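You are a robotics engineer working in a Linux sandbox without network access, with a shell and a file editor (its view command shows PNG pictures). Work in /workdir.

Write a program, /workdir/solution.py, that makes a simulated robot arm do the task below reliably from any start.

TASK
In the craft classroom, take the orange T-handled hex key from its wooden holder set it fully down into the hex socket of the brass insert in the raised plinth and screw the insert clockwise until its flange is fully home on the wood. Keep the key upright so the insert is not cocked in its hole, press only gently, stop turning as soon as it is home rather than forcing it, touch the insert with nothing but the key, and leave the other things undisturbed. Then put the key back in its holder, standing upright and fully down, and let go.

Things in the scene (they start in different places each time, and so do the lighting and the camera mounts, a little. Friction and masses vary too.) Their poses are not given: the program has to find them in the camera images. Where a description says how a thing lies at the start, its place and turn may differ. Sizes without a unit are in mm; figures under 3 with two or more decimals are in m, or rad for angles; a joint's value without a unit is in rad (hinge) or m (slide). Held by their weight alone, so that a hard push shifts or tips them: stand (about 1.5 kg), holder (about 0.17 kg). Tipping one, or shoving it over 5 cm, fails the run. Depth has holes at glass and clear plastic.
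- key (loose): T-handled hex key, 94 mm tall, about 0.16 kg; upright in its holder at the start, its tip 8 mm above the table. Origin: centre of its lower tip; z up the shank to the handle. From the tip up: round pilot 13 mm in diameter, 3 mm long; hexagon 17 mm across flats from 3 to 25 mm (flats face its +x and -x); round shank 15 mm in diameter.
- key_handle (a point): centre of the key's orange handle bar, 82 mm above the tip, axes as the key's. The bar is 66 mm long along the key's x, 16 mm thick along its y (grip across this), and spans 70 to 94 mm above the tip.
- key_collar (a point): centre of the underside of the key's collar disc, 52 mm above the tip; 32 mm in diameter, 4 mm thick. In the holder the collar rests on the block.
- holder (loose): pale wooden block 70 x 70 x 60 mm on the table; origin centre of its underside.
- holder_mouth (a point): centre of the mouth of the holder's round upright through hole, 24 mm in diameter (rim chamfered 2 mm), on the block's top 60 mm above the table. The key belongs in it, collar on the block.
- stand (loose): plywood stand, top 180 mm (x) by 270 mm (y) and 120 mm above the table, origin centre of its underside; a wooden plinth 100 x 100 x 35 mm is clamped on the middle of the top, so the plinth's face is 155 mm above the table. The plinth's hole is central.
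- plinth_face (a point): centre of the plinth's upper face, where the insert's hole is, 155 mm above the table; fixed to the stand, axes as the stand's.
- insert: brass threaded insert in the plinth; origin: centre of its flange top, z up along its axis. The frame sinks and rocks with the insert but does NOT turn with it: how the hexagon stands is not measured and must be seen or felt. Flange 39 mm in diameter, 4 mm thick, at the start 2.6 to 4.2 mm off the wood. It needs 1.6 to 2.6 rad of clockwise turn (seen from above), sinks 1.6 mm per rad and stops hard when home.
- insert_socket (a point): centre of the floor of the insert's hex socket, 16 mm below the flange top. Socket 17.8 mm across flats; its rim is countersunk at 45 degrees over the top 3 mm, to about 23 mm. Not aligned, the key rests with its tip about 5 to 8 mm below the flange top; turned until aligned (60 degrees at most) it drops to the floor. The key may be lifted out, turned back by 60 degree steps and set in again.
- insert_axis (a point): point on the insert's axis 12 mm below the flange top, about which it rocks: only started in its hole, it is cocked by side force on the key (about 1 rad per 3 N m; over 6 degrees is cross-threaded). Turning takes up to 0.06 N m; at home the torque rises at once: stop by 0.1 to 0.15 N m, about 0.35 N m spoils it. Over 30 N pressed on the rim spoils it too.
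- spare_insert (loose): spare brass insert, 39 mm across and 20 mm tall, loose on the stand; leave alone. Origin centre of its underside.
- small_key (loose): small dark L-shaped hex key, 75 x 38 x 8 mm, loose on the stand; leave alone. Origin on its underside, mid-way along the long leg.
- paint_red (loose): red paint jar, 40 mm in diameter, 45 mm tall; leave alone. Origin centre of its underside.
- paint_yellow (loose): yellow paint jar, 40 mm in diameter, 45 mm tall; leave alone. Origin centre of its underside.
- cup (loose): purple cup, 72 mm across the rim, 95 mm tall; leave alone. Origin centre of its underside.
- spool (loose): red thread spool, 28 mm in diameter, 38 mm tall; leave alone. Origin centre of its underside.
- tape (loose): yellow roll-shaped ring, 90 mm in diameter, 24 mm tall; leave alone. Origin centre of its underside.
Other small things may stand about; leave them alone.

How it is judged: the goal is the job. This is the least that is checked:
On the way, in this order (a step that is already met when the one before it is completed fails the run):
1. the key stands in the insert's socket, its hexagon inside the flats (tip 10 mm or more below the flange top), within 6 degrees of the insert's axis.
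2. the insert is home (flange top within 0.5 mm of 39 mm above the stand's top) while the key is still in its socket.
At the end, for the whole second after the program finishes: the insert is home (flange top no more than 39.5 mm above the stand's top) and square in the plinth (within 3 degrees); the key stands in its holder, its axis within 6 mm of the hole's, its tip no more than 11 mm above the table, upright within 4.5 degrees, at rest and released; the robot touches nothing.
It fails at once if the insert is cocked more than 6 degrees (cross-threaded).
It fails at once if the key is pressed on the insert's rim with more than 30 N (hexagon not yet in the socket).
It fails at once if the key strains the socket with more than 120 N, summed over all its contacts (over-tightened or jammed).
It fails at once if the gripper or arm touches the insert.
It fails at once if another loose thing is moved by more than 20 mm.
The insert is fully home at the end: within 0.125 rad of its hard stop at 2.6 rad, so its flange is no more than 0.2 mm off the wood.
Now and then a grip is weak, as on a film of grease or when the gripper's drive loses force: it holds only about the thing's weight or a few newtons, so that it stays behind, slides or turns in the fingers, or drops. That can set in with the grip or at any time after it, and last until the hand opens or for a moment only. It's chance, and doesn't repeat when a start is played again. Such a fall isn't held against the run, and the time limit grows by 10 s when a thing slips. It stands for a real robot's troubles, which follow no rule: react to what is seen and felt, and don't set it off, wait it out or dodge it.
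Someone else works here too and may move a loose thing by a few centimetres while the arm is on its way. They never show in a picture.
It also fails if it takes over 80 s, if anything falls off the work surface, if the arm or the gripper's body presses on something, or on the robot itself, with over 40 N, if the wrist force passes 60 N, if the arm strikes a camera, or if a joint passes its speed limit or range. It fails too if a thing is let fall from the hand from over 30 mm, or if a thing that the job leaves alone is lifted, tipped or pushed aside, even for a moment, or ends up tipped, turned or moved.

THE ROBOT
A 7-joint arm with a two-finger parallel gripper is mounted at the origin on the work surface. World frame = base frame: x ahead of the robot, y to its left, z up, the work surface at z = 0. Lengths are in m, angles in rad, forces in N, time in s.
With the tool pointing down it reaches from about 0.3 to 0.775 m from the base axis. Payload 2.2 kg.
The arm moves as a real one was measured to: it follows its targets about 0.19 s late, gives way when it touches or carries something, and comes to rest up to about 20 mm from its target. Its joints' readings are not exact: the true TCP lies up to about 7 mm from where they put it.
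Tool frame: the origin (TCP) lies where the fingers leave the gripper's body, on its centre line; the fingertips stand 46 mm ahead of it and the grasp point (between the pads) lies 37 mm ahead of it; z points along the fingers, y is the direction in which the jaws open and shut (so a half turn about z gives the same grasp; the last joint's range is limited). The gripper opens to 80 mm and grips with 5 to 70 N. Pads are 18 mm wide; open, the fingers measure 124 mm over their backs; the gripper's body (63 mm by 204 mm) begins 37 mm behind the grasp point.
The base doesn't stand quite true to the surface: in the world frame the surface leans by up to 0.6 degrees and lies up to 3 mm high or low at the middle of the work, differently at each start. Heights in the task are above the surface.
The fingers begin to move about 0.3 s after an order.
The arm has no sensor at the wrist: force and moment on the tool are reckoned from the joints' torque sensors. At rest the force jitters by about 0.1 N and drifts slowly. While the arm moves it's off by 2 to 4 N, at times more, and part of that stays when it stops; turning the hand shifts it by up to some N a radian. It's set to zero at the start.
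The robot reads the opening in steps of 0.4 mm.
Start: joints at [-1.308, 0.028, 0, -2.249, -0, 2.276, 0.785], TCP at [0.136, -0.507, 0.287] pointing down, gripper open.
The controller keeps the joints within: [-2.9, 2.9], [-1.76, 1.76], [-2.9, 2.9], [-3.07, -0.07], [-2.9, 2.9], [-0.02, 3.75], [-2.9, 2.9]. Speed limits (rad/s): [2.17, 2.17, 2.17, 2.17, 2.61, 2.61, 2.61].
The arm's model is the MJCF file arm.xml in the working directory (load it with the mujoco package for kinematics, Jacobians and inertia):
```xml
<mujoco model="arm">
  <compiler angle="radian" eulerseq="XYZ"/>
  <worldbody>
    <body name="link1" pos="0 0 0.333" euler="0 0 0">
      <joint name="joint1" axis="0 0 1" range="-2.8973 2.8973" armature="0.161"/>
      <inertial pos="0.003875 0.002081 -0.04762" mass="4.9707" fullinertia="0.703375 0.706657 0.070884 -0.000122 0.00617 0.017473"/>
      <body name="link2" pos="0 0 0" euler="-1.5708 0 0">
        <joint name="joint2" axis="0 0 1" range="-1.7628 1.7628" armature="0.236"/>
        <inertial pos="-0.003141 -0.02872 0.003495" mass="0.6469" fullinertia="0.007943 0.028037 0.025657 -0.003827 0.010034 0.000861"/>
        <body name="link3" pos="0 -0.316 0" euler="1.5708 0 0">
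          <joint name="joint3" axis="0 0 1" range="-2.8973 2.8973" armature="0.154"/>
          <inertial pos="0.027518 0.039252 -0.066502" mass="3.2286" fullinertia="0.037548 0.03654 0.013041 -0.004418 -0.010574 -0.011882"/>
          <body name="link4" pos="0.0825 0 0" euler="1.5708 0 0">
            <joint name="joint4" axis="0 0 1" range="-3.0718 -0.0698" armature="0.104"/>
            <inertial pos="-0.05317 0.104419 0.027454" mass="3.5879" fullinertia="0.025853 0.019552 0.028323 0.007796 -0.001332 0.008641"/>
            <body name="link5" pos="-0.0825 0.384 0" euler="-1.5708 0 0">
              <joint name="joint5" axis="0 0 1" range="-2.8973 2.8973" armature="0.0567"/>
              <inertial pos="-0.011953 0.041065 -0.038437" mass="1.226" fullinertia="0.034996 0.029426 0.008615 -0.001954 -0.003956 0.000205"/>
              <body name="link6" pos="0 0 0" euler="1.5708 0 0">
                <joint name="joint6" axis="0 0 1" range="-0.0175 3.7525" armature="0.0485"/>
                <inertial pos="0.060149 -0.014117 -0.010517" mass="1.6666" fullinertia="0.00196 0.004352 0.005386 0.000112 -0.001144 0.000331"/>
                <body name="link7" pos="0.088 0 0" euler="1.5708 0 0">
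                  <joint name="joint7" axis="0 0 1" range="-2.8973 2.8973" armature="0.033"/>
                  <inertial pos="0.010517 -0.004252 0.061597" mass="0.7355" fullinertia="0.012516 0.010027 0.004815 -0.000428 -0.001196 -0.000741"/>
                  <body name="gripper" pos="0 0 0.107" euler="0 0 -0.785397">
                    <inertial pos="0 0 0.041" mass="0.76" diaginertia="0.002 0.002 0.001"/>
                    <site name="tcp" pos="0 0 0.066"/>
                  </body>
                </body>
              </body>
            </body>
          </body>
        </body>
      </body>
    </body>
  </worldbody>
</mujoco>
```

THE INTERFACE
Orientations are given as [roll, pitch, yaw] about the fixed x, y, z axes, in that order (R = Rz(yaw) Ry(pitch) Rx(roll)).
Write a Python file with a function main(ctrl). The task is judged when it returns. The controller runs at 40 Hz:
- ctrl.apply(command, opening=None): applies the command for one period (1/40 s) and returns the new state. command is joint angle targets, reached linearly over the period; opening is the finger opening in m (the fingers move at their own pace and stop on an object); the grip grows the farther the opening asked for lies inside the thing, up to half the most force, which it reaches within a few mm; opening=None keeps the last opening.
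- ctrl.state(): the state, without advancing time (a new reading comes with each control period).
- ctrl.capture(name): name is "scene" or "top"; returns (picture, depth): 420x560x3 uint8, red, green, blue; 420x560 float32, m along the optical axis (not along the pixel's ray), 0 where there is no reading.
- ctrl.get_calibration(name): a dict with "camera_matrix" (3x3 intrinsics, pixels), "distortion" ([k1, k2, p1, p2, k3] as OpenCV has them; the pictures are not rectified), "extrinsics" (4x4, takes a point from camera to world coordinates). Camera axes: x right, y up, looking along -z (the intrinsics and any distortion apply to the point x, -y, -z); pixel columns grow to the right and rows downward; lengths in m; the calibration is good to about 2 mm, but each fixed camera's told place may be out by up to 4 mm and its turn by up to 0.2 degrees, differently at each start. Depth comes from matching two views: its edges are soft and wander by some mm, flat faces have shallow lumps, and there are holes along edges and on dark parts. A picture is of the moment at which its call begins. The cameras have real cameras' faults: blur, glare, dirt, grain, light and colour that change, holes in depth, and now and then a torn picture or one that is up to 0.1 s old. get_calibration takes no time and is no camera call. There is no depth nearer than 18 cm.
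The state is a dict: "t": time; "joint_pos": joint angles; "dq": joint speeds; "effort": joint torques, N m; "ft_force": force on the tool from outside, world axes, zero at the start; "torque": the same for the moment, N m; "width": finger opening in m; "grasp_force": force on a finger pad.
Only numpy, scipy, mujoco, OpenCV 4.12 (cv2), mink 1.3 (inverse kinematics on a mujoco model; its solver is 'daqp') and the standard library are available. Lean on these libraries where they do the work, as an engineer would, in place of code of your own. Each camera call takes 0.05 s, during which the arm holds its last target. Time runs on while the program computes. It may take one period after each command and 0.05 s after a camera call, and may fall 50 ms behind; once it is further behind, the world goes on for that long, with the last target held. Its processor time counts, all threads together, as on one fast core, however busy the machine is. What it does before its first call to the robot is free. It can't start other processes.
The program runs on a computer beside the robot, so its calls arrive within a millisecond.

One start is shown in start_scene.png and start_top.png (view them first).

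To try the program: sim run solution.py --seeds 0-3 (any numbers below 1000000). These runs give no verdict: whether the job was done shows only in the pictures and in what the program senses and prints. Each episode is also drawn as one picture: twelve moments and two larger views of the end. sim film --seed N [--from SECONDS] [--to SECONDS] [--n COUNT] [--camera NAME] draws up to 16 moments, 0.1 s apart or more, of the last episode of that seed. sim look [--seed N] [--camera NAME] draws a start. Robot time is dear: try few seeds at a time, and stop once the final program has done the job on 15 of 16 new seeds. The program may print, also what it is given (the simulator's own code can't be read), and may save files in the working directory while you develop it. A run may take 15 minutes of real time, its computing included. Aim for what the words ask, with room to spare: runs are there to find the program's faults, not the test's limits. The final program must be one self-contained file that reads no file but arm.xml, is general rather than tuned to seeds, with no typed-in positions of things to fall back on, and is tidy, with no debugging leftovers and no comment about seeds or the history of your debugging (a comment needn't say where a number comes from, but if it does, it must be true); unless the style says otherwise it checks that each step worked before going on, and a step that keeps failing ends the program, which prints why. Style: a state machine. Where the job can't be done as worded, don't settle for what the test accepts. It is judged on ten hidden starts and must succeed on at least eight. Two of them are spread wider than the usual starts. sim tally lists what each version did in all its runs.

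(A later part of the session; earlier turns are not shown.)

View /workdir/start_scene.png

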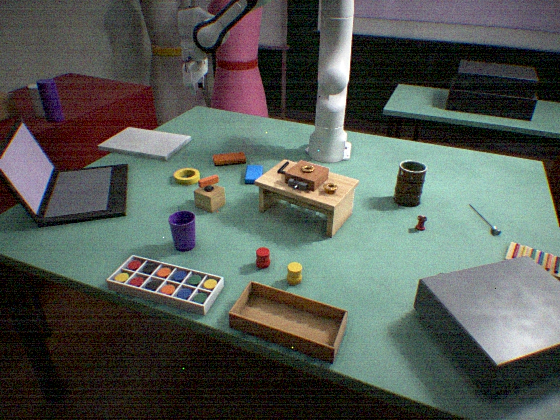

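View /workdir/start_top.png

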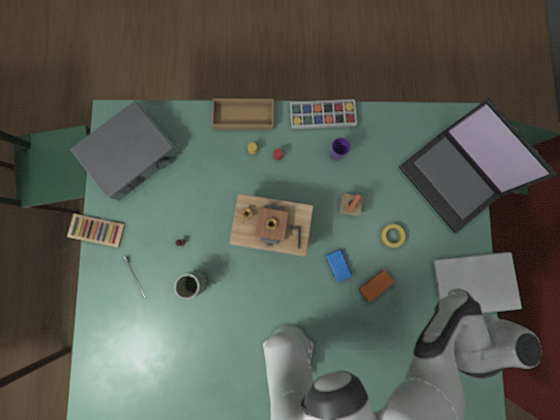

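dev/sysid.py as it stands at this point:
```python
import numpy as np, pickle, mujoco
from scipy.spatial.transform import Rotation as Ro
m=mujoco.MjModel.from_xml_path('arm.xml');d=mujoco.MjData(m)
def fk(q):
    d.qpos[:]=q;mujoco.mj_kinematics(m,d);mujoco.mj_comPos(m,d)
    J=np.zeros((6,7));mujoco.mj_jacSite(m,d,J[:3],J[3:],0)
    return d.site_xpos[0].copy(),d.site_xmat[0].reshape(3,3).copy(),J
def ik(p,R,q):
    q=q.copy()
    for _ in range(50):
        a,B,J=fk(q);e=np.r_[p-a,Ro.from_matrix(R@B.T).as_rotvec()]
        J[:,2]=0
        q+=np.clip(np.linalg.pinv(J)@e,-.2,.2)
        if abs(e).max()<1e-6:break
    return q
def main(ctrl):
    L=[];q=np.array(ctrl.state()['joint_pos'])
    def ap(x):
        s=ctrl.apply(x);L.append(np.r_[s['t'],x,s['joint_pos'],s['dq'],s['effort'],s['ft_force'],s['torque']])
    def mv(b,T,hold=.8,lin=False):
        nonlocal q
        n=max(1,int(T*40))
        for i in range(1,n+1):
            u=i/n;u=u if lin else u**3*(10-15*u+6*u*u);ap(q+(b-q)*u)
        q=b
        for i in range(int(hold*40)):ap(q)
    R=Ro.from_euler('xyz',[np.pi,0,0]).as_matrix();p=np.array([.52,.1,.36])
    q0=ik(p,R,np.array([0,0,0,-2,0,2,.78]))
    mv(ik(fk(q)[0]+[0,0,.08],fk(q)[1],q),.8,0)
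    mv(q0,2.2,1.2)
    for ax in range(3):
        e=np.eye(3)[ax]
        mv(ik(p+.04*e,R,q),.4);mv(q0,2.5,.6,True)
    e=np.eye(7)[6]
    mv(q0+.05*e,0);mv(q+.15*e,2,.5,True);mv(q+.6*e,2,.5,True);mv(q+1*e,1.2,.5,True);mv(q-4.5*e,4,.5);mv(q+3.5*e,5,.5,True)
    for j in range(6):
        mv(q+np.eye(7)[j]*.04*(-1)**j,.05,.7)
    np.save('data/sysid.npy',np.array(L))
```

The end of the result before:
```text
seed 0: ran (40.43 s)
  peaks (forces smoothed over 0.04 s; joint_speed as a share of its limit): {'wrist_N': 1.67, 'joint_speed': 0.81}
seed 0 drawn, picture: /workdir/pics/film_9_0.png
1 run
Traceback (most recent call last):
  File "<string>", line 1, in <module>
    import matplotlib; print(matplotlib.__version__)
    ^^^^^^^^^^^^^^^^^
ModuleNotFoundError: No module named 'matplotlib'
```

```bash
cd /workdir; cat > dev/plot.py <<'E'
import numpy as np,cv2
C=[(0,0,220),(0,150,0),(220,0,0),(0,150,200),(180,0,180),(160,160,0),(0,0,0)]
def plot(t,panels,fn,W=1700,H=190,marks=()):
    out=[]
    for name,Y in panels:
        Y=np.asarray(Y,float).reshape(len(t),-1);im=np.full((H,W,3),255,np.uint8)
        lo,hi=np.nanmin(Y),np.nanmax(Y);r=max(hi-lo,1e-9);lo-=.05*r;hi+=.05*r
        X=lambda x:70+(x-t[0])/(t[-1]-t[0])*(W-80);F=lambda y:H-1-(y-lo)/(hi-lo)*(H-1)
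        def ticks(a,b,n):
            s=10**np.floor(np.log10((b-a)/n));s*=[k for k in(1,2,5,10) if (b-a)/s/k<=n][0];return np.arange(np.ceil(a/s),b/s)*s
        for y in ticks(lo,hi,8):
            cv2.line(im,(70,int(F(y))),(W,int(F(y))),(225,)*3);cv2.putText(im,'%.4g'%y,(2,int(F(y))+4),0,.42,(0,0,0),1,16)
        for x in ticks(t[0],t[-1],40):
            cv2.line(im,(int(X(x)),0),(int(X(x)),H),(225,)*3);cv2.putText(im,'%g'%round(x,2),(int(X(x)),H-4),0,.4,(0,0,0),1,16)
        for k,(x,l) in enumerate(marks):
            if t[0]<=x<=t[-1]:
                cv2.line(im,(int(X(x)),0),(int(X(x)),H),(120,)*3)
                if not out:cv2.putText(im,l,(int(X(x)),30+14*(k%3)),0,.42,(90,0,90),1,16)
        for k in range(Y.shape[1]):
            ok=np.isfinite(Y[:,k])
            cv2.polylines(im,[np.int32(np.c_[X(t),F(Y[:,k])][ok]*8)],False,C[k%7],1,16,3)
        cv2.putText(im,name,(75,14),0,.5,(0,0,0),1,16);im[-1]=0;out.append(im)
    cv2.imwrite(fn,np.vstack(out))
E
cat > dev/a1.py <<'E'
from sysid import *
from plot import plot
L=np.load('data/sysid.npy');t=L[:,0];c,q,dq,ef=[L[:,1+7*i:8+7*i] for i in range(4)];F=L[:,29:32];T=L[:,32:35]
P=np.array([fk(x)[0] for x in q]);Pc=np.array([fk(x)[0] for x in c])
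k=(t>3)&(t<17.3);p=np.array([.52,.1,.36])
plot(t[k],[('p,pc',np.c_[P-p,Pc-p][k]*1e3),('qerr',(c-q)[k]*1e3),('F',F[k]),('T',T[k])],'pics/p1.png',H=260)
k=(t>16.8)
plot(t[k],[('q7',q[k,6]),('e7',np.clip((c-q)[k,6],-.2,.2)),('qerr',(c-q)[k,:6]*1e3),('F',F[k]),('T',T[k]),('ef7,Tz',np.c_[ef[k,6],T[k,2]])],'pics/p2.png')
E
python dev/a1.py
```

View /workdir/pics/p1.png

View /workdir/pics/p2.png

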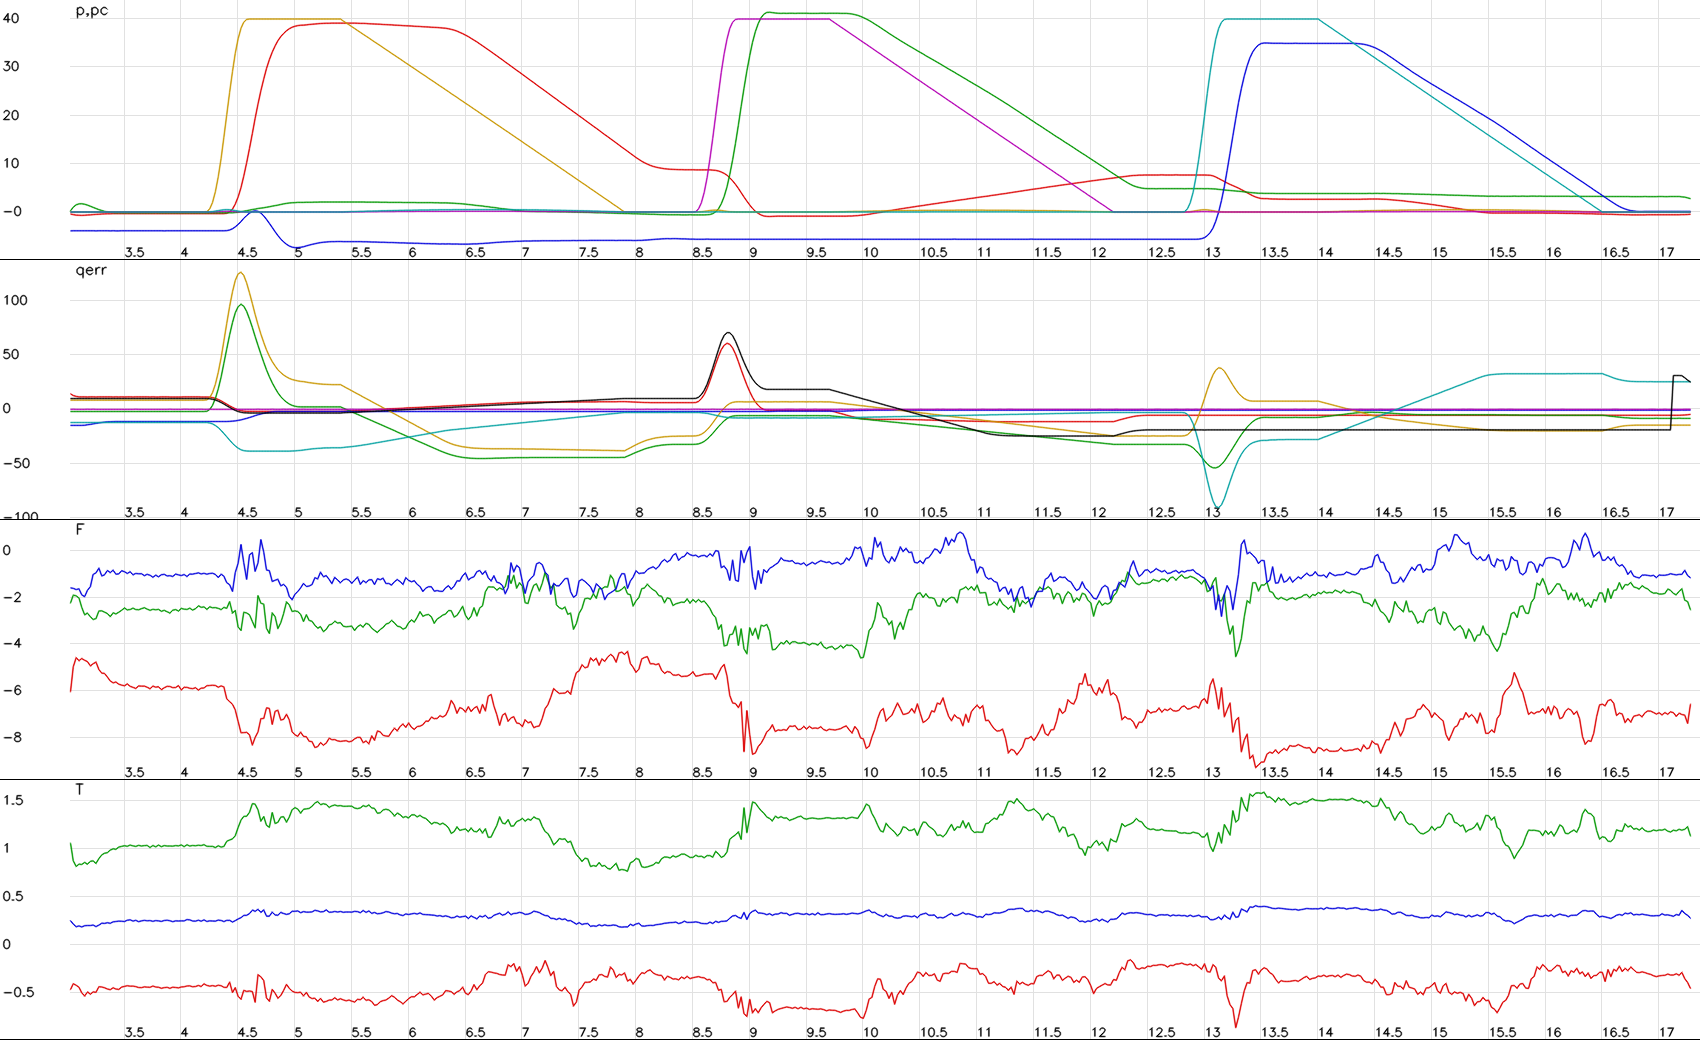

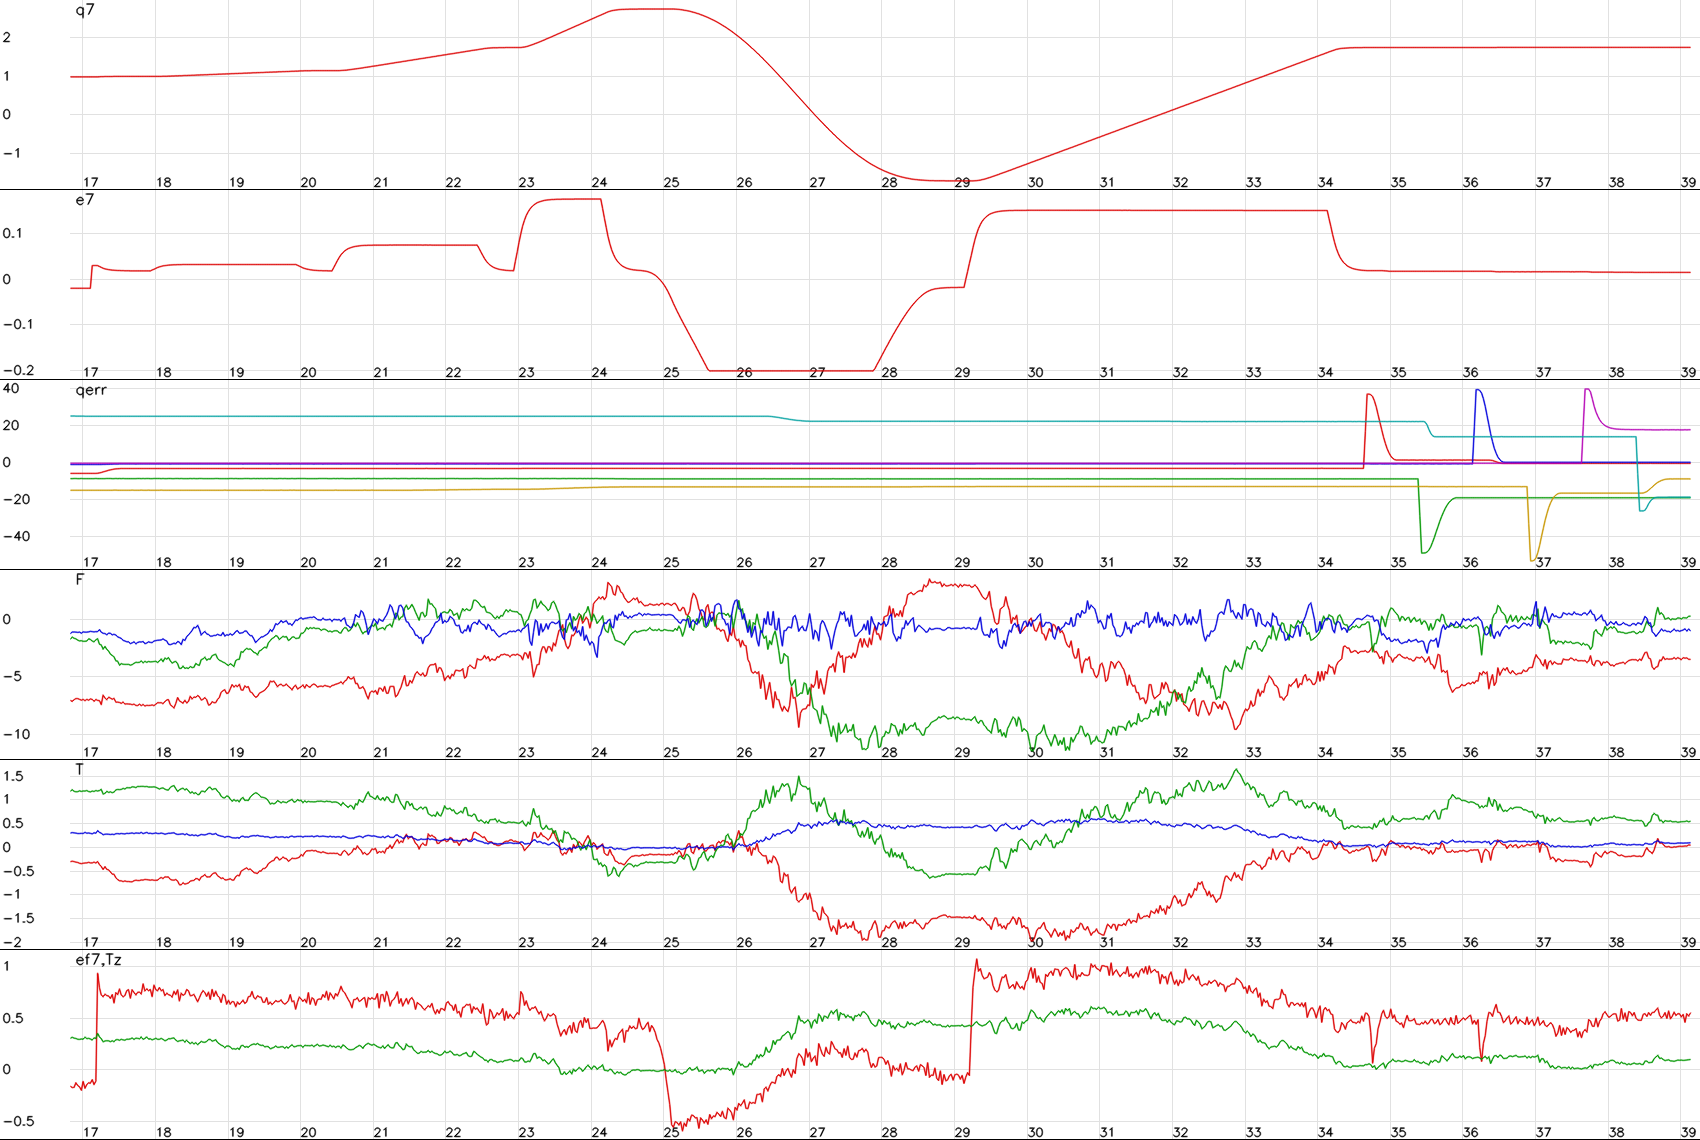

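```bash
cd /workdir; cat > dev/a2.py <<'E'
from sysid import *
from plot import plot
np.set_printoptions(precision=3,suppress=True,linewidth=160)
L=np.load('data/sysid.npy');t=L[:,0];c,q,dq,ef=[L[:,1+7*i:8+7*i] for i in range(4)];F=L[:,29:32];T=L[:,32:35]
for a,b in((0,3),(3,17),(17,25),(25,34),(0,40)):
    k=(t>a)&(t<b);A=np.c_[F,np.ones(len(t))][k];w=np.linalg.lstsq(A,T[k],rcond=None)[0];print(a,b,w.T,(T[k]-A@w).std(0))
Tres=T-np.c_[F,np.ones(len(t))]@w
J=np.array([fk(x)[2] for x in q]);G=[];MM=[]
v=np.gradient(q,t,axis=0);acc=np.gradient(dq,t,axis=0)
for x,y in zip(q,dq):
    d.qpos[:]=x;d.qvel[:]=y;mujoco.mj_forward(m,d);G.append(d.qfrc_bias.copy());r=np.zeros(7);mujoco.mj_mulM(m,d,r,acc[len(MM)].copy());MM.append(r)
G=np.array(G);MM=np.array(MM);JF=np.einsum('nij,ni->nj',J,np.c_[F,T])
for sg in(-1,0,1):print(sg,np.diff(ef-G+sg*JF,axis=0)[(t[1:]>30)&(t[1:]<34)].std(0),(ef-G+sg*JF)[(t>30)&(t<34)].std(0))
y=ef-G+JF
for dl in np.arange(0,.13,.0125):
    e=np.array([np.interp(t-dl,t,c[:,j]) for j in range(7)]).T-q
    cols=[]
    for x in(e,-dq):
        for j in range(7):cols.append(x*np.eye(7)[j])
        for i in range(6):cols.append(J[:,i]*np.sum(J[:,i]*x,1)[:,None])
    for j in range(7):cols.append(np.ones_like(e)*np.eye(7)[j])
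    A=np.stack(cols,-1).reshape(-1,len(cols));w=np.linalg.lstsq(A,y.ravel(),rcond=None)[0];r=(y.ravel()-A@w).reshape(-1,7)
    print(round(dl,4),r.std(0),'\n  K',w[:13],'\n  D',w[13:26],w[26:])
plot(t,[('Tres',Tres)]+[('j%d'%(j+1),np.c_[y[:,j]-MM[:,j],np.tanh(v[:,j]/.003)]) for j in range(7)],'pics/p1.png',H=150)
E
python dev/a2.py
```

View /workdir/pics/p1.png

```text
0 3 [[ 0.014  0.168  0.009  0.044]
 [-0.174 -0.008 -0.04  -0.01 ]
 [-0.046  0.025 -0.004 -0.031]] [0.058 0.057 0.048]
3 17 [[ 0.004  0.169  0.045  0.057]
 [-0.174 -0.002 -0.019 -0.012]
 [-0.044  0.009  0.001  0.013]] [0.02  0.021 0.009]
17 25 [[-0.002  0.18   0.025  0.029]
 [-0.175  0.005 -0.026 -0.039]
 [-0.032 -0.008  0.002  0.028]] [0.021 0.018 0.029]
25 34 [[ 0.     0.173  0.018  0.033]
 [-0.176 -0.002  0.008 -0.049]
 [-0.019 -0.046 -0.005  0.033]] [0.028 0.033 0.042]
0 40 [[ 0.002  0.173  0.029  0.039]
 [-0.176  0.002 -0.021 -0.028]
 [-0.024 -0.044 -0.005  0.014]] [0.032 0.035 0.058]
-1 [0.523 0.565 0.518 0.635 0.251 0.318 0.064] [3.791 0.828 3.755 1.665 1.839 1.177 0.244]
0 [0.263 0.279 0.26  0.307 0.121 0.149 0.053] [1.901 0.398 1.889 0.766 0.788 0.513 0.125]
1 [0.074 0.081 0.072 0.083 0.054 0.069 0.05 ] [0.064 0.16  0.061 0.161 0.267 0.16  0.035]
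0.0 [0.335 0.344 0.274 0.364 0.257 0.289 0.176] 
  K [ 29.412  42.788  23.825  21.926  49.974  31.696  12.881 149.022 113.31  153.735  -5.383   1.86    4.041] 
  D [ 5.652  6.8   -4.25   4.323  2.839  5.05   2.26  20.454 16.829 10.816 -0.091 -1.797  0.843] [-0.467  0.137 -0.497 -0.149 -0.038 -0.302  0.004]
0.0125 [0.312 0.326 0.259 0.351 0.252 0.275 0.154] 
  K [ 33.174  43.961  25.081  23.574  51.788  31.389  13.561 160.531 131.963 171.619  -6.085   3.596   5.157] 
  D [ 5.971  7.305 -3.756  4.792  3.443  4.801  2.237 20.508 18.323 12.164 -0.285 -1.272  1.005] [-0.439  0.191 -0.473 -0.166 -0.036 -0.318 -0.008]
0.025 [0.287 0.311 0.245 0.338 0.247 0.263 0.13 ] 
  K [ 37.431  45.07   25.386  24.99   52.609  31.103  14.002 173.674 151.347 188.777  -6.729   5.098   6.392] 
  D [ 6.272  7.795 -3.301  5.208  3.786  4.556  2.154 20.407 19.617 13.142 -0.445 -0.747  1.161] [-0.409  0.241 -0.448 -0.181 -0.034 -0.332 -0.021]
0.0375 [0.252 0.289 0.22  0.32  0.241 0.249 0.104] 
  K [ 41.343  45.635  27.7    27.052  54.307  30.146  13.961 187.026 180.24  215.651  -7.45    7.931   8.02 ] 
  D [ 6.434  8.201 -2.345  5.671  4.413  4.159  1.98  20.029 21.574 15.199 -0.639  0.094  1.35 ] [-0.369  0.313 -0.411 -0.213 -0.03  -0.355 -0.034]
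0.05 [0.215 0.272 0.195 0.302 0.236 0.238 0.078] 
  K [ 45.364  46.092  29.148  28.74   54.866  29.256  13.57  202.048 209.41  241.288  -7.971  10.434   9.66 ] 
  D [ 6.509  8.584 -1.336  6.041  4.747  3.789  1.752 19.344 23.063 16.666 -0.767  0.939  1.502] [-0.329  0.377 -0.374 -0.245 -0.026 -0.375 -0.046]
0.0625 [0.169 0.252 0.162 0.28  0.231 0.228 0.051] 
  K [ 48.247  45.685  32.405  30.972  55.806  27.614  12.673 217.711 248.012 278.638  -8.48   14.387  11.596] 
  D [ 6.356  8.81   0.176  6.378  5.195  3.277  1.461 18.379 24.785 19.27  -0.912  2.083  1.653] [-0.28   0.463 -0.326 -0.298 -0.02  -0.406 -0.058]
0.075 [0.131 0.242 0.136 0.263 0.229 0.22  0.036] 
  K [ 50.721  45.348  34.673  32.467  55.538  26.284  11.641 234.276 281.507 310.805  -8.487  17.53   13.171] 
  D [ 6.078  9.03   1.711  6.546  5.312  2.846  1.174 16.849 25.328 20.577 -0.925  3.141  1.71 ] [-0.239  0.534 -0.285 -0.346 -0.015 -0.43  -0.067]
0.0875 [0.121 0.245 0.133 0.256 0.227 0.216 0.044] 
  K [ 51.919  44.66   37.015  33.79   54.258  24.741  10.529 249.398 313.339 345.937  -8.282  20.99   14.452] 
  D [ 5.603  9.101  3.     6.528  4.396  2.364  0.901 14.803 24.912 21.714 -0.894  3.915  1.694] [-0.203  0.609 -0.247 -0.402 -0.008 -0.457 -0.072]
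0.1 [0.157 0.269 0.166 0.268 0.228 0.215 0.067] 
  K [ 53.053  45.107  36.631  33.565  52.317  24.401   9.933 260.78  324.509 359.061  -7.376  21.878  14.704] 
  D [ 5.068  9.232  3.677  6.249  3.224  2.078  0.707 11.781 22.509 19.641 -0.642  4.201  1.539] [-0.191  0.639 -0.236 -0.425 -0.006 -0.465 -0.071]
0.1125 [0.192 0.296 0.195 0.285 0.227 0.216 0.082] 
  K [ 53.355  45.672  36.48   33.103  50.345  24.147   9.422 266.848 333.885 368.672  -6.694  22.526  14.896] 
  D [ 4.433  9.206  3.687  5.801  1.162  1.759  0.536  8.307 19.572 16.947 -0.434  3.866  1.372] [-0.181  0.663 -0.227 -0.445 -0.005 -0.471 -0.07 ]
0.125 [0.247 0.341 0.243 0.318 0.227 0.219 0.1  ] 
  K [ 54.186  48.04   32.247  30.825  48.941  25.754   9.764 264.55  313.754 342.077  -5.685  19.349  13.836] 
  D [ 3.787  9.177  2.687  5.15  -0.9    1.663  0.441  4.008 15.207 10.445 -0.02   2.952  1.104] [-0.203  0.619 -0.254 -0.408 -0.011 -0.45  -0.062]
```

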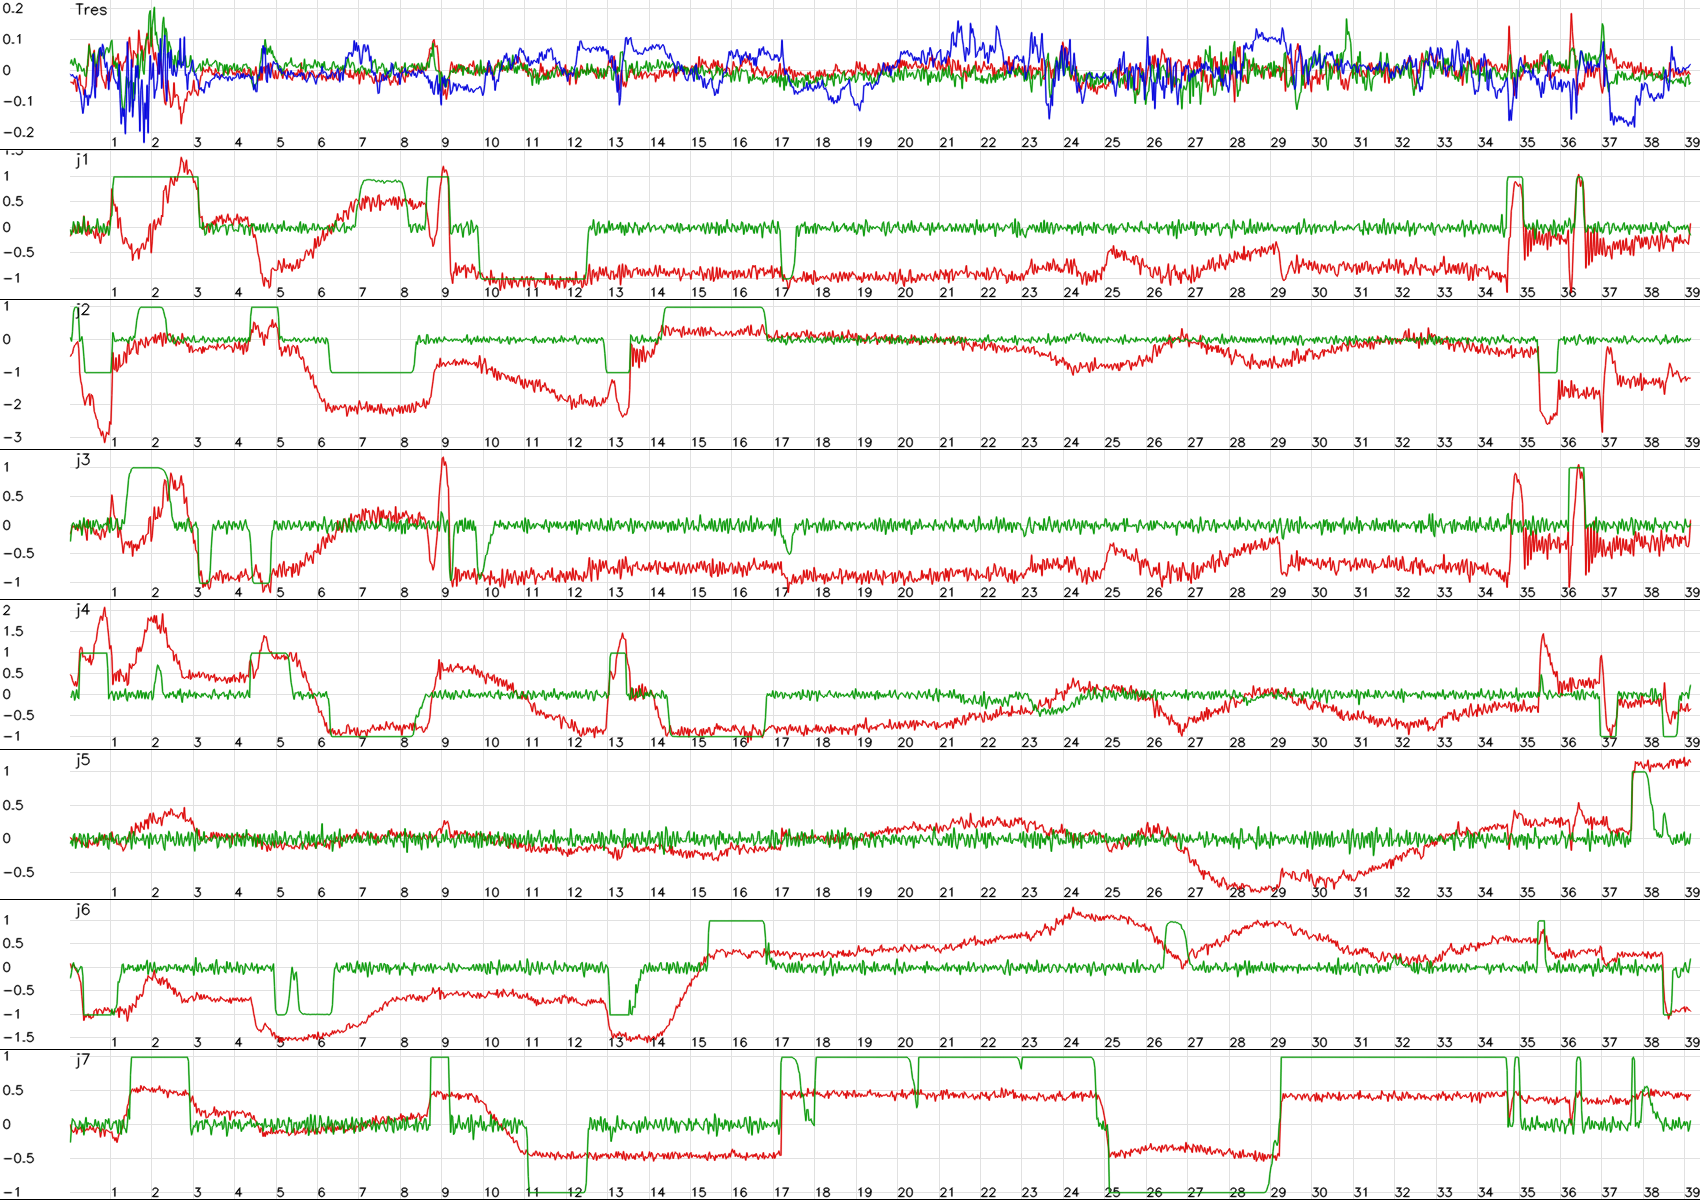

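```bash
cd /workdir; cat > dev/a3.py <<'E'
exec(open('dev/a2.py').read().split('for dl in')[0].replace('print(','(lambda *a:0)('))
R=np.array([fk(x)[1] for x in q])
for dl in np.arange(.07,.1,.005):
    e=np.array([np.interp(t-dl,t,c[:,j]) for j in range(7)]).T-q
    cols=[]
    for x in(e,-dq):
        for j in range(7):cols.append(x*np.eye(7)[j])
        for s in (slice(0,3),slice(3,6)):cols.append(np.einsum('nij,nik,nk->nj',J[:,s],J[:,s],x))
    for j in range(7):cols.append(np.ones_like(e)*np.eye(7)[j])
    for i in range(6):
        for f in(R[:,0,0],R[:,1,0],1+0*t):cols.append(J[:,i]*f[:,None])
    A=np.stack(cols,-1).reshape(-1,len(cols));w=np.linalg.lstsq(A,y.ravel(),rcond=None)[0];r=(y.ravel()-A@w).reshape(-1,7)
    print(round(dl,4),r.std(0),'\n  K',w[:9],'\n  D',w[9:18])
    if abs(dl-.085)<1e-4: tau=(A[:,:18]@np.array([40,30,50,25,35,25,10,400,15,4,6,5,5,3,2,1,37,2])).reshape(-1,7)
# moment error vs force error in the tool frame
Ft=np.einsum('nji,nj->ni',R,F);Tt=np.einsum('nji,nj->ni',R,T)
dF=np.einsum('nji,nj->ni',R[1:],np.diff(F,axis=0));dT=np.einsum('nji,nj->ni',R[1:],np.diff(T,axis=0))
k=t[1:]>3.5
w=np.linalg.lstsq(dF[k],dT[k],rcond=None)[0];print(w.T,(dT-dF@w)[k].std(0))
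plot(t,[('Tres',Tt-Ft@w)]+[('j%d'%(j+1),np.c_[tau[:,j]-MM[:,j],np.tanh(v[:,j]/.003)*.5]) for j in range(7)],'pics/p1.png',H=170)
E
python dev/a3.py
```

View /workdir/pics/p1.png

```text
0.07 [0.127 0.148 0.117 0.206 0.094 0.111 0.048] 
  K [ 44.624  44.034  35.906  27.689  33.194  25.791  14.341 287.501   9.953] 
  D [ 5.674  7.001  1.875  5.956  3.342  2.03   1.585 25.981  1.352]
0.075 [0.112 0.142 0.107 0.2   0.094 0.112 0.045] 
  K [ 45.844  44.49   36.719  28.019  32.893  25.51   14.012 297.771  10.476] 
  D [ 5.597  7.323  2.425  6.153  3.414  1.872  1.472 25.695  1.37 ]
0.08 [0.102 0.139 0.101 0.195 0.094 0.113 0.044] 
  K [ 46.574  44.845  37.888  28.288  32.331  25.158  13.567 309.643  11.097] 
  D [ 5.454  7.609  2.921  6.306  3.184  1.69   1.347 25.415  1.394]
0.085 [0.099 0.141 0.1   0.193 0.095 0.115 0.047] 
  K [ 47.268  45.267  38.843  28.513  31.745  24.861  13.165 319.966  11.602] 
  D [ 5.299  7.89   3.372  6.431  2.932  1.517  1.232 24.903  1.398]
0.09 [0.106 0.148 0.108 0.195 0.096 0.118 0.052] 
  K [ 47.915  45.778  39.509  28.684  31.18   24.645  12.84  328.108  11.951] 
  D [ 5.131  8.157  3.756  6.517  2.663  1.36   1.13  24.13   1.38 ]
0.095 [0.122 0.161 0.123 0.2   0.097 0.121 0.059] 
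  K [ 48.493  46.392  39.813  28.792  30.684  24.535  12.624 333.428  12.108] 
  D [ 4.949  8.399  4.046  6.552  2.381  1.221  1.042 23.08   1.337]
[[ 0.    -0.158 -0.043]
 [ 0.157 -0.002 -0.01 ]
 [ 0.041  0.011  0.001]] [0.018 0.017 0.01 ]
```

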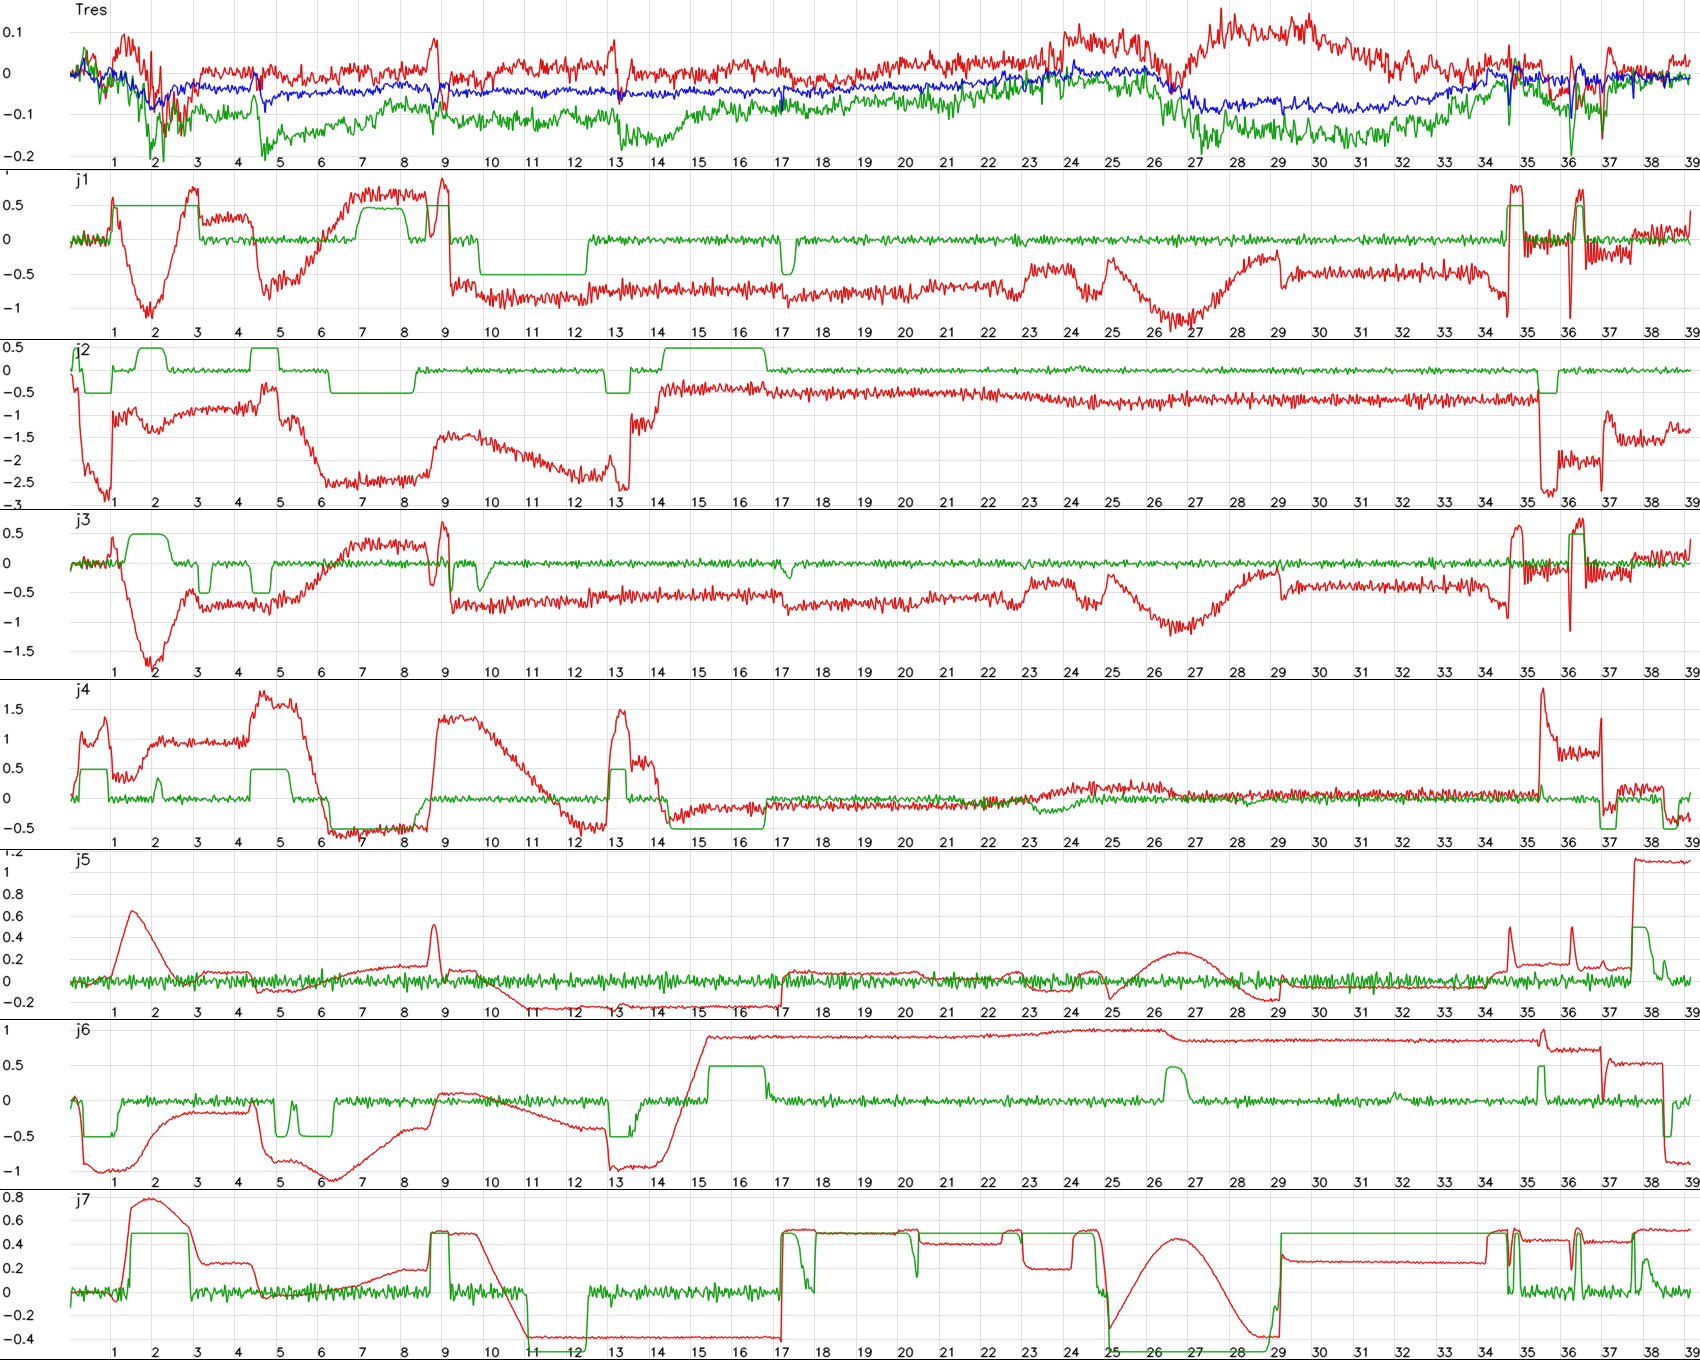

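```bash
cd /workdir; cat > dev/twin.py <<'E'
import numpy as np,mujoco
KQ=np.array([40,30,50,25,35,25,10.]);DQ=np.array([4,6,5,5,3,2,1.])
class Twin:
    def __init__(s,q0,fr=(.75,1,.7,1,1.1,1,.45),b=(0,0,0,0,0,0,0),w=2.5,kx=400,kr=15,dx=37,dr=2,dl=.07,kq=KQ,dq=DQ,floor=None):
        s.m=m=mujoco.MjModel.from_xml_path('arm.xml');m.opt.gravity[:]=0;m.opt.timestep=.0025;m.dof_frictionloss[:]=fr
        m.dof_solimp[:,:2]=.9999;m.dof_solref[:,0]=.005
        s.d=mujoco.MjData(m);s.d.qpos[:]=q0;s.c=[np.array(q0)]*10;s.b=np.array(b);s.w=w;s.dl=dl;s.kq=kq;s.dq=dq
        s.kx=np.repeat([kx,kr],3);s.dx=np.repeat([dx,dr],3);mujoco.mj_forward(m,s.d);s.J=np.zeros((6,7));s.floor=floor;s.f=0
    def state(s):
        return dict(t=s.d.time,joint_pos=s.d.qpos+np.random.randn(7)*1e-5*s.noise,dq=s.d.qvel.copy(),ft_force=np.array([0,0,s.f]),torque=np.zeros(3),width=.08,grasp_force=0,effort=np.zeros(7))
    noise=1
    def apply(s,c,opening=None):
        s.c.append(np.array(c));d=s.d;J=s.J
        for i in range(10):
            x=len(s.c)-2+(i+.5)/10-s.dl*40;k=int(x);u=s.c[k]+(s.c[k+1]-s.c[k])*(x-k)
            mujoco.mj_step1(s.m,d);mujoco.mj_jacSite(s.m,d,J[:3],J[3:],0);e=u-d.qpos
            W=s.kx*(J@e)-s.dx*(J@d.qvel);W[2]+=s.w
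            if s.floor is not None:
                p=s.floor-d.site_xpos[0,2];s.f=max(0,4e4*p-400*J[2]@d.qvel) if p>0 else 0;W[2]+=s.f
            d.qfrc_applied[:]=s.kq*e-s.dq*d.qvel+J.T@W+s.b;mujoco.mj_step2(s.m,d)
        return s.state()
if __name__=='__main__':
    from scipy.optimize import least_squares
    from multiprocessing import Pool
    np.set_printoptions(precision=3,suppress=True,linewidth=160)
    L=np.load('data/sysid.npy');c=L[:,1:8];q=L[:,8:15];Twin.noise=0
    x0=np.r_[.75,1,.7,1,1.1,1,.45,np.zeros(7),2.5,400,15,37,2,.07,KQ,DQ];sc=np.r_[np.ones(15),400,15,37,2,.07,KQ,DQ]
    def f(z):
        x=x0+z*sc;T=Twin(c[0],x[:7],x[7:14],*x[14:20],x[20:27],x[27:])
        return np.r_[(np.array([T.apply(u)['joint_pos'] for u in c])-q).ravel()*1e3,z[15:]*30]
    P=Pool(4)
    def jac(z):
        r=P.map(f,[z]+[z+.01*e for e in np.eye(len(z))]);return (np.array(r[1:])-r[0]).T/.01
    print(f(x0*0).std())
    r=least_squares(f,x0*0,jac,max_nfev=12);x=x0+r.x*sc;print(r.fun[:-19].reshape(-1,7).std(0),x[:7],x[7:15],x[15:20],x[20:27],x[27:],sep='\n')
E
time python dev/twin.py
```

```text
7.596401639551522
[0.178 0.718 0.171 1.144 0.029 1.142 0.176]
[0.759 1.089 0.719 0.854 1.122 0.979 0.428]
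[ 0.06  -1.941  0.005  2.279  0.064  0.602 -0.068 -6.373]
[378.555  13.959  33.259   1.793   0.074]
[39.38  30.041 46.626 25.704 34.394 27.807  9.536]
[4.982 7.185 5.081 5.284 3.044 2.284 0.935]

real	0m23.314s
user	1m23.460s
sys	0m0.124s
```

```bash
cd /workdir; cat > dev/tune.py <<'E'
from sysid import *
from twin import *
from plot import plot
import itertools
from multiprocessing import Pool
FR=np.array([.76,1.05,.72,.87,1.1,.98,.44]);KX=np.repeat([400,15.],3);DX=np.repeat([37,2.],3)
R=Ro.from_euler('xyz',[np.pi,0,0]).as_matrix();p=np.array([.52,.1,.36]);q0=ik(p,R,np.array([0,0,0,-2,0,2,.78]))
refs=[ik(p+[0,-.3,0],R,q0)];cur=p+[0,-.3,0];ends=[]
for dp,T in (([0,.3,0],1.5),([0,0,-.06],.8),([.003,-.002,0],.3),([0,0,-.02],1.5),([0,0,.02],.5),([.03,.01,0],.6),([-.001,.001,0],.3),([0,0,-.02],1.5)):
    n=int(T*40)
    for i in range(1,n+1):u=i/n;refs.append(ik(cur+np.array(dp)*u**3*(10-15*u+6*u*u),R,refs[-1]))
    cur=cur+dp;refs+=[refs[-1]]*28;ends.append(len(refs)-2)
refs=np.array(refs);Pr=np.array([fk(x)[0] for x in refs])
def run(a,seed=0,pl=False):
    fs,e0,ki,kp,kc=a;rg=np.random.default_rng(seed)
    T=Twin(refs[0],FR*rg.uniform(.8,1.2,7),rg.normal(0,.15,7)+[0,-.5,0,0,0,0,0],rg.uniform(-3,0));s=T.state();I=np.zeros(7);O=[];H=[refs[0]]*4
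    for r in refs:
        q=s['joint_pos'];pp,RR,J=fk(q);mujoco.mj_forward(m,d);e=.8*H[-4]+.2*H[-3]-q;v=(r-H[-1])*40;ac=(r-2*H[-1]+H[-2])*1600;H.append(r)
        K=np.diag(KQ)+J.T@(KX[:,None]*J);D=np.diag(DQ)+J.T@(DX[:,None]*J);Ma=np.zeros(7);mujoco.mj_mulM(m,d,Ma,ac)
        I+=(ki*K@np.clip(e,-.01,.01)+kc*np.clip(e/.001,-1,1))/40
        tau=D@v+Ma+fs*FR*np.clip((v/6+e)/e0,-1,1)+I+kp*K@e
        s=T.apply(r+np.linalg.solve(K,tau));O.append(np.r_[J@e*1e3,e*1e3,I])
    O=np.array(O)
    if pl:plot(np.arange(len(O))/40,[('ref',Pr),('p',np.clip(O[:,:3],-3,3)),('q',np.clip(O[:,6:13],-8,8)),('I',O[:,13:])],'pics/p1.png')
    return np.sqrt((O[80:,:3]**2).sum(1).mean()),np.sqrt((O[ends,:3]**2).sum(1).mean())
def ev(a):return np.mean([run(a,s) for s in range(4)],0)
if __name__=='__main__':
    G=list(itertools.product((.7,.85,1),(.001,.002,.004),(1.5,3,5),(0,.6),(0,.4)))
    r=np.array(Pool(4).map(ev,G));o=np.argsort(r.sum(1))
    for i in o[:15]:print(G[i],r[i].round(2))
    run(G[o[0]],1,True)
E
time python dev/tune.py
```

View /workdir/pics/p1.png

```text
(0.85, 0.001, 3, 0.6, 0) [0.79 0.35]
(1, 0.001, 3, 0, 0) [0.81 0.33]
(1, 0.001, 1.5, 0.6, 0) [0.71 0.46]
(0.85, 0.001, 1.5, 0.6, 0.4) [0.85 0.33]
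(1, 0.001, 1.5, 0, 0.4) [0.88 0.31]
(1, 0.001, 3, 0.6, 0) [0.77 0.42]
(0.85, 0.001, 1.5, 0.6, 0) [0.76 0.45]
(1, 0.001, 1.5, 0, 0) [0.79 0.42]
(0.85, 0.001, 3, 0.6, 0.4) [0.9  0.38]
(1, 0.001, 3, 0, 0.4) [0.95 0.37]
(0.85, 0.001, 5, 0.6, 0) [0.91 0.42]
(1, 0.001, 1.5, 0.6, 0.4) [0.85 0.49]
(0.85, 0.002, 3, 0.6, 0) [0.9  0.44]
(0.85, 0.001, 3, 0, 0) [0.91 0.44]
(0.7, 0.001, 3, 0.6, 0) [1.  0.4]

real	0m11.448s
user	0m43.229s
sys	0m0.113s
```

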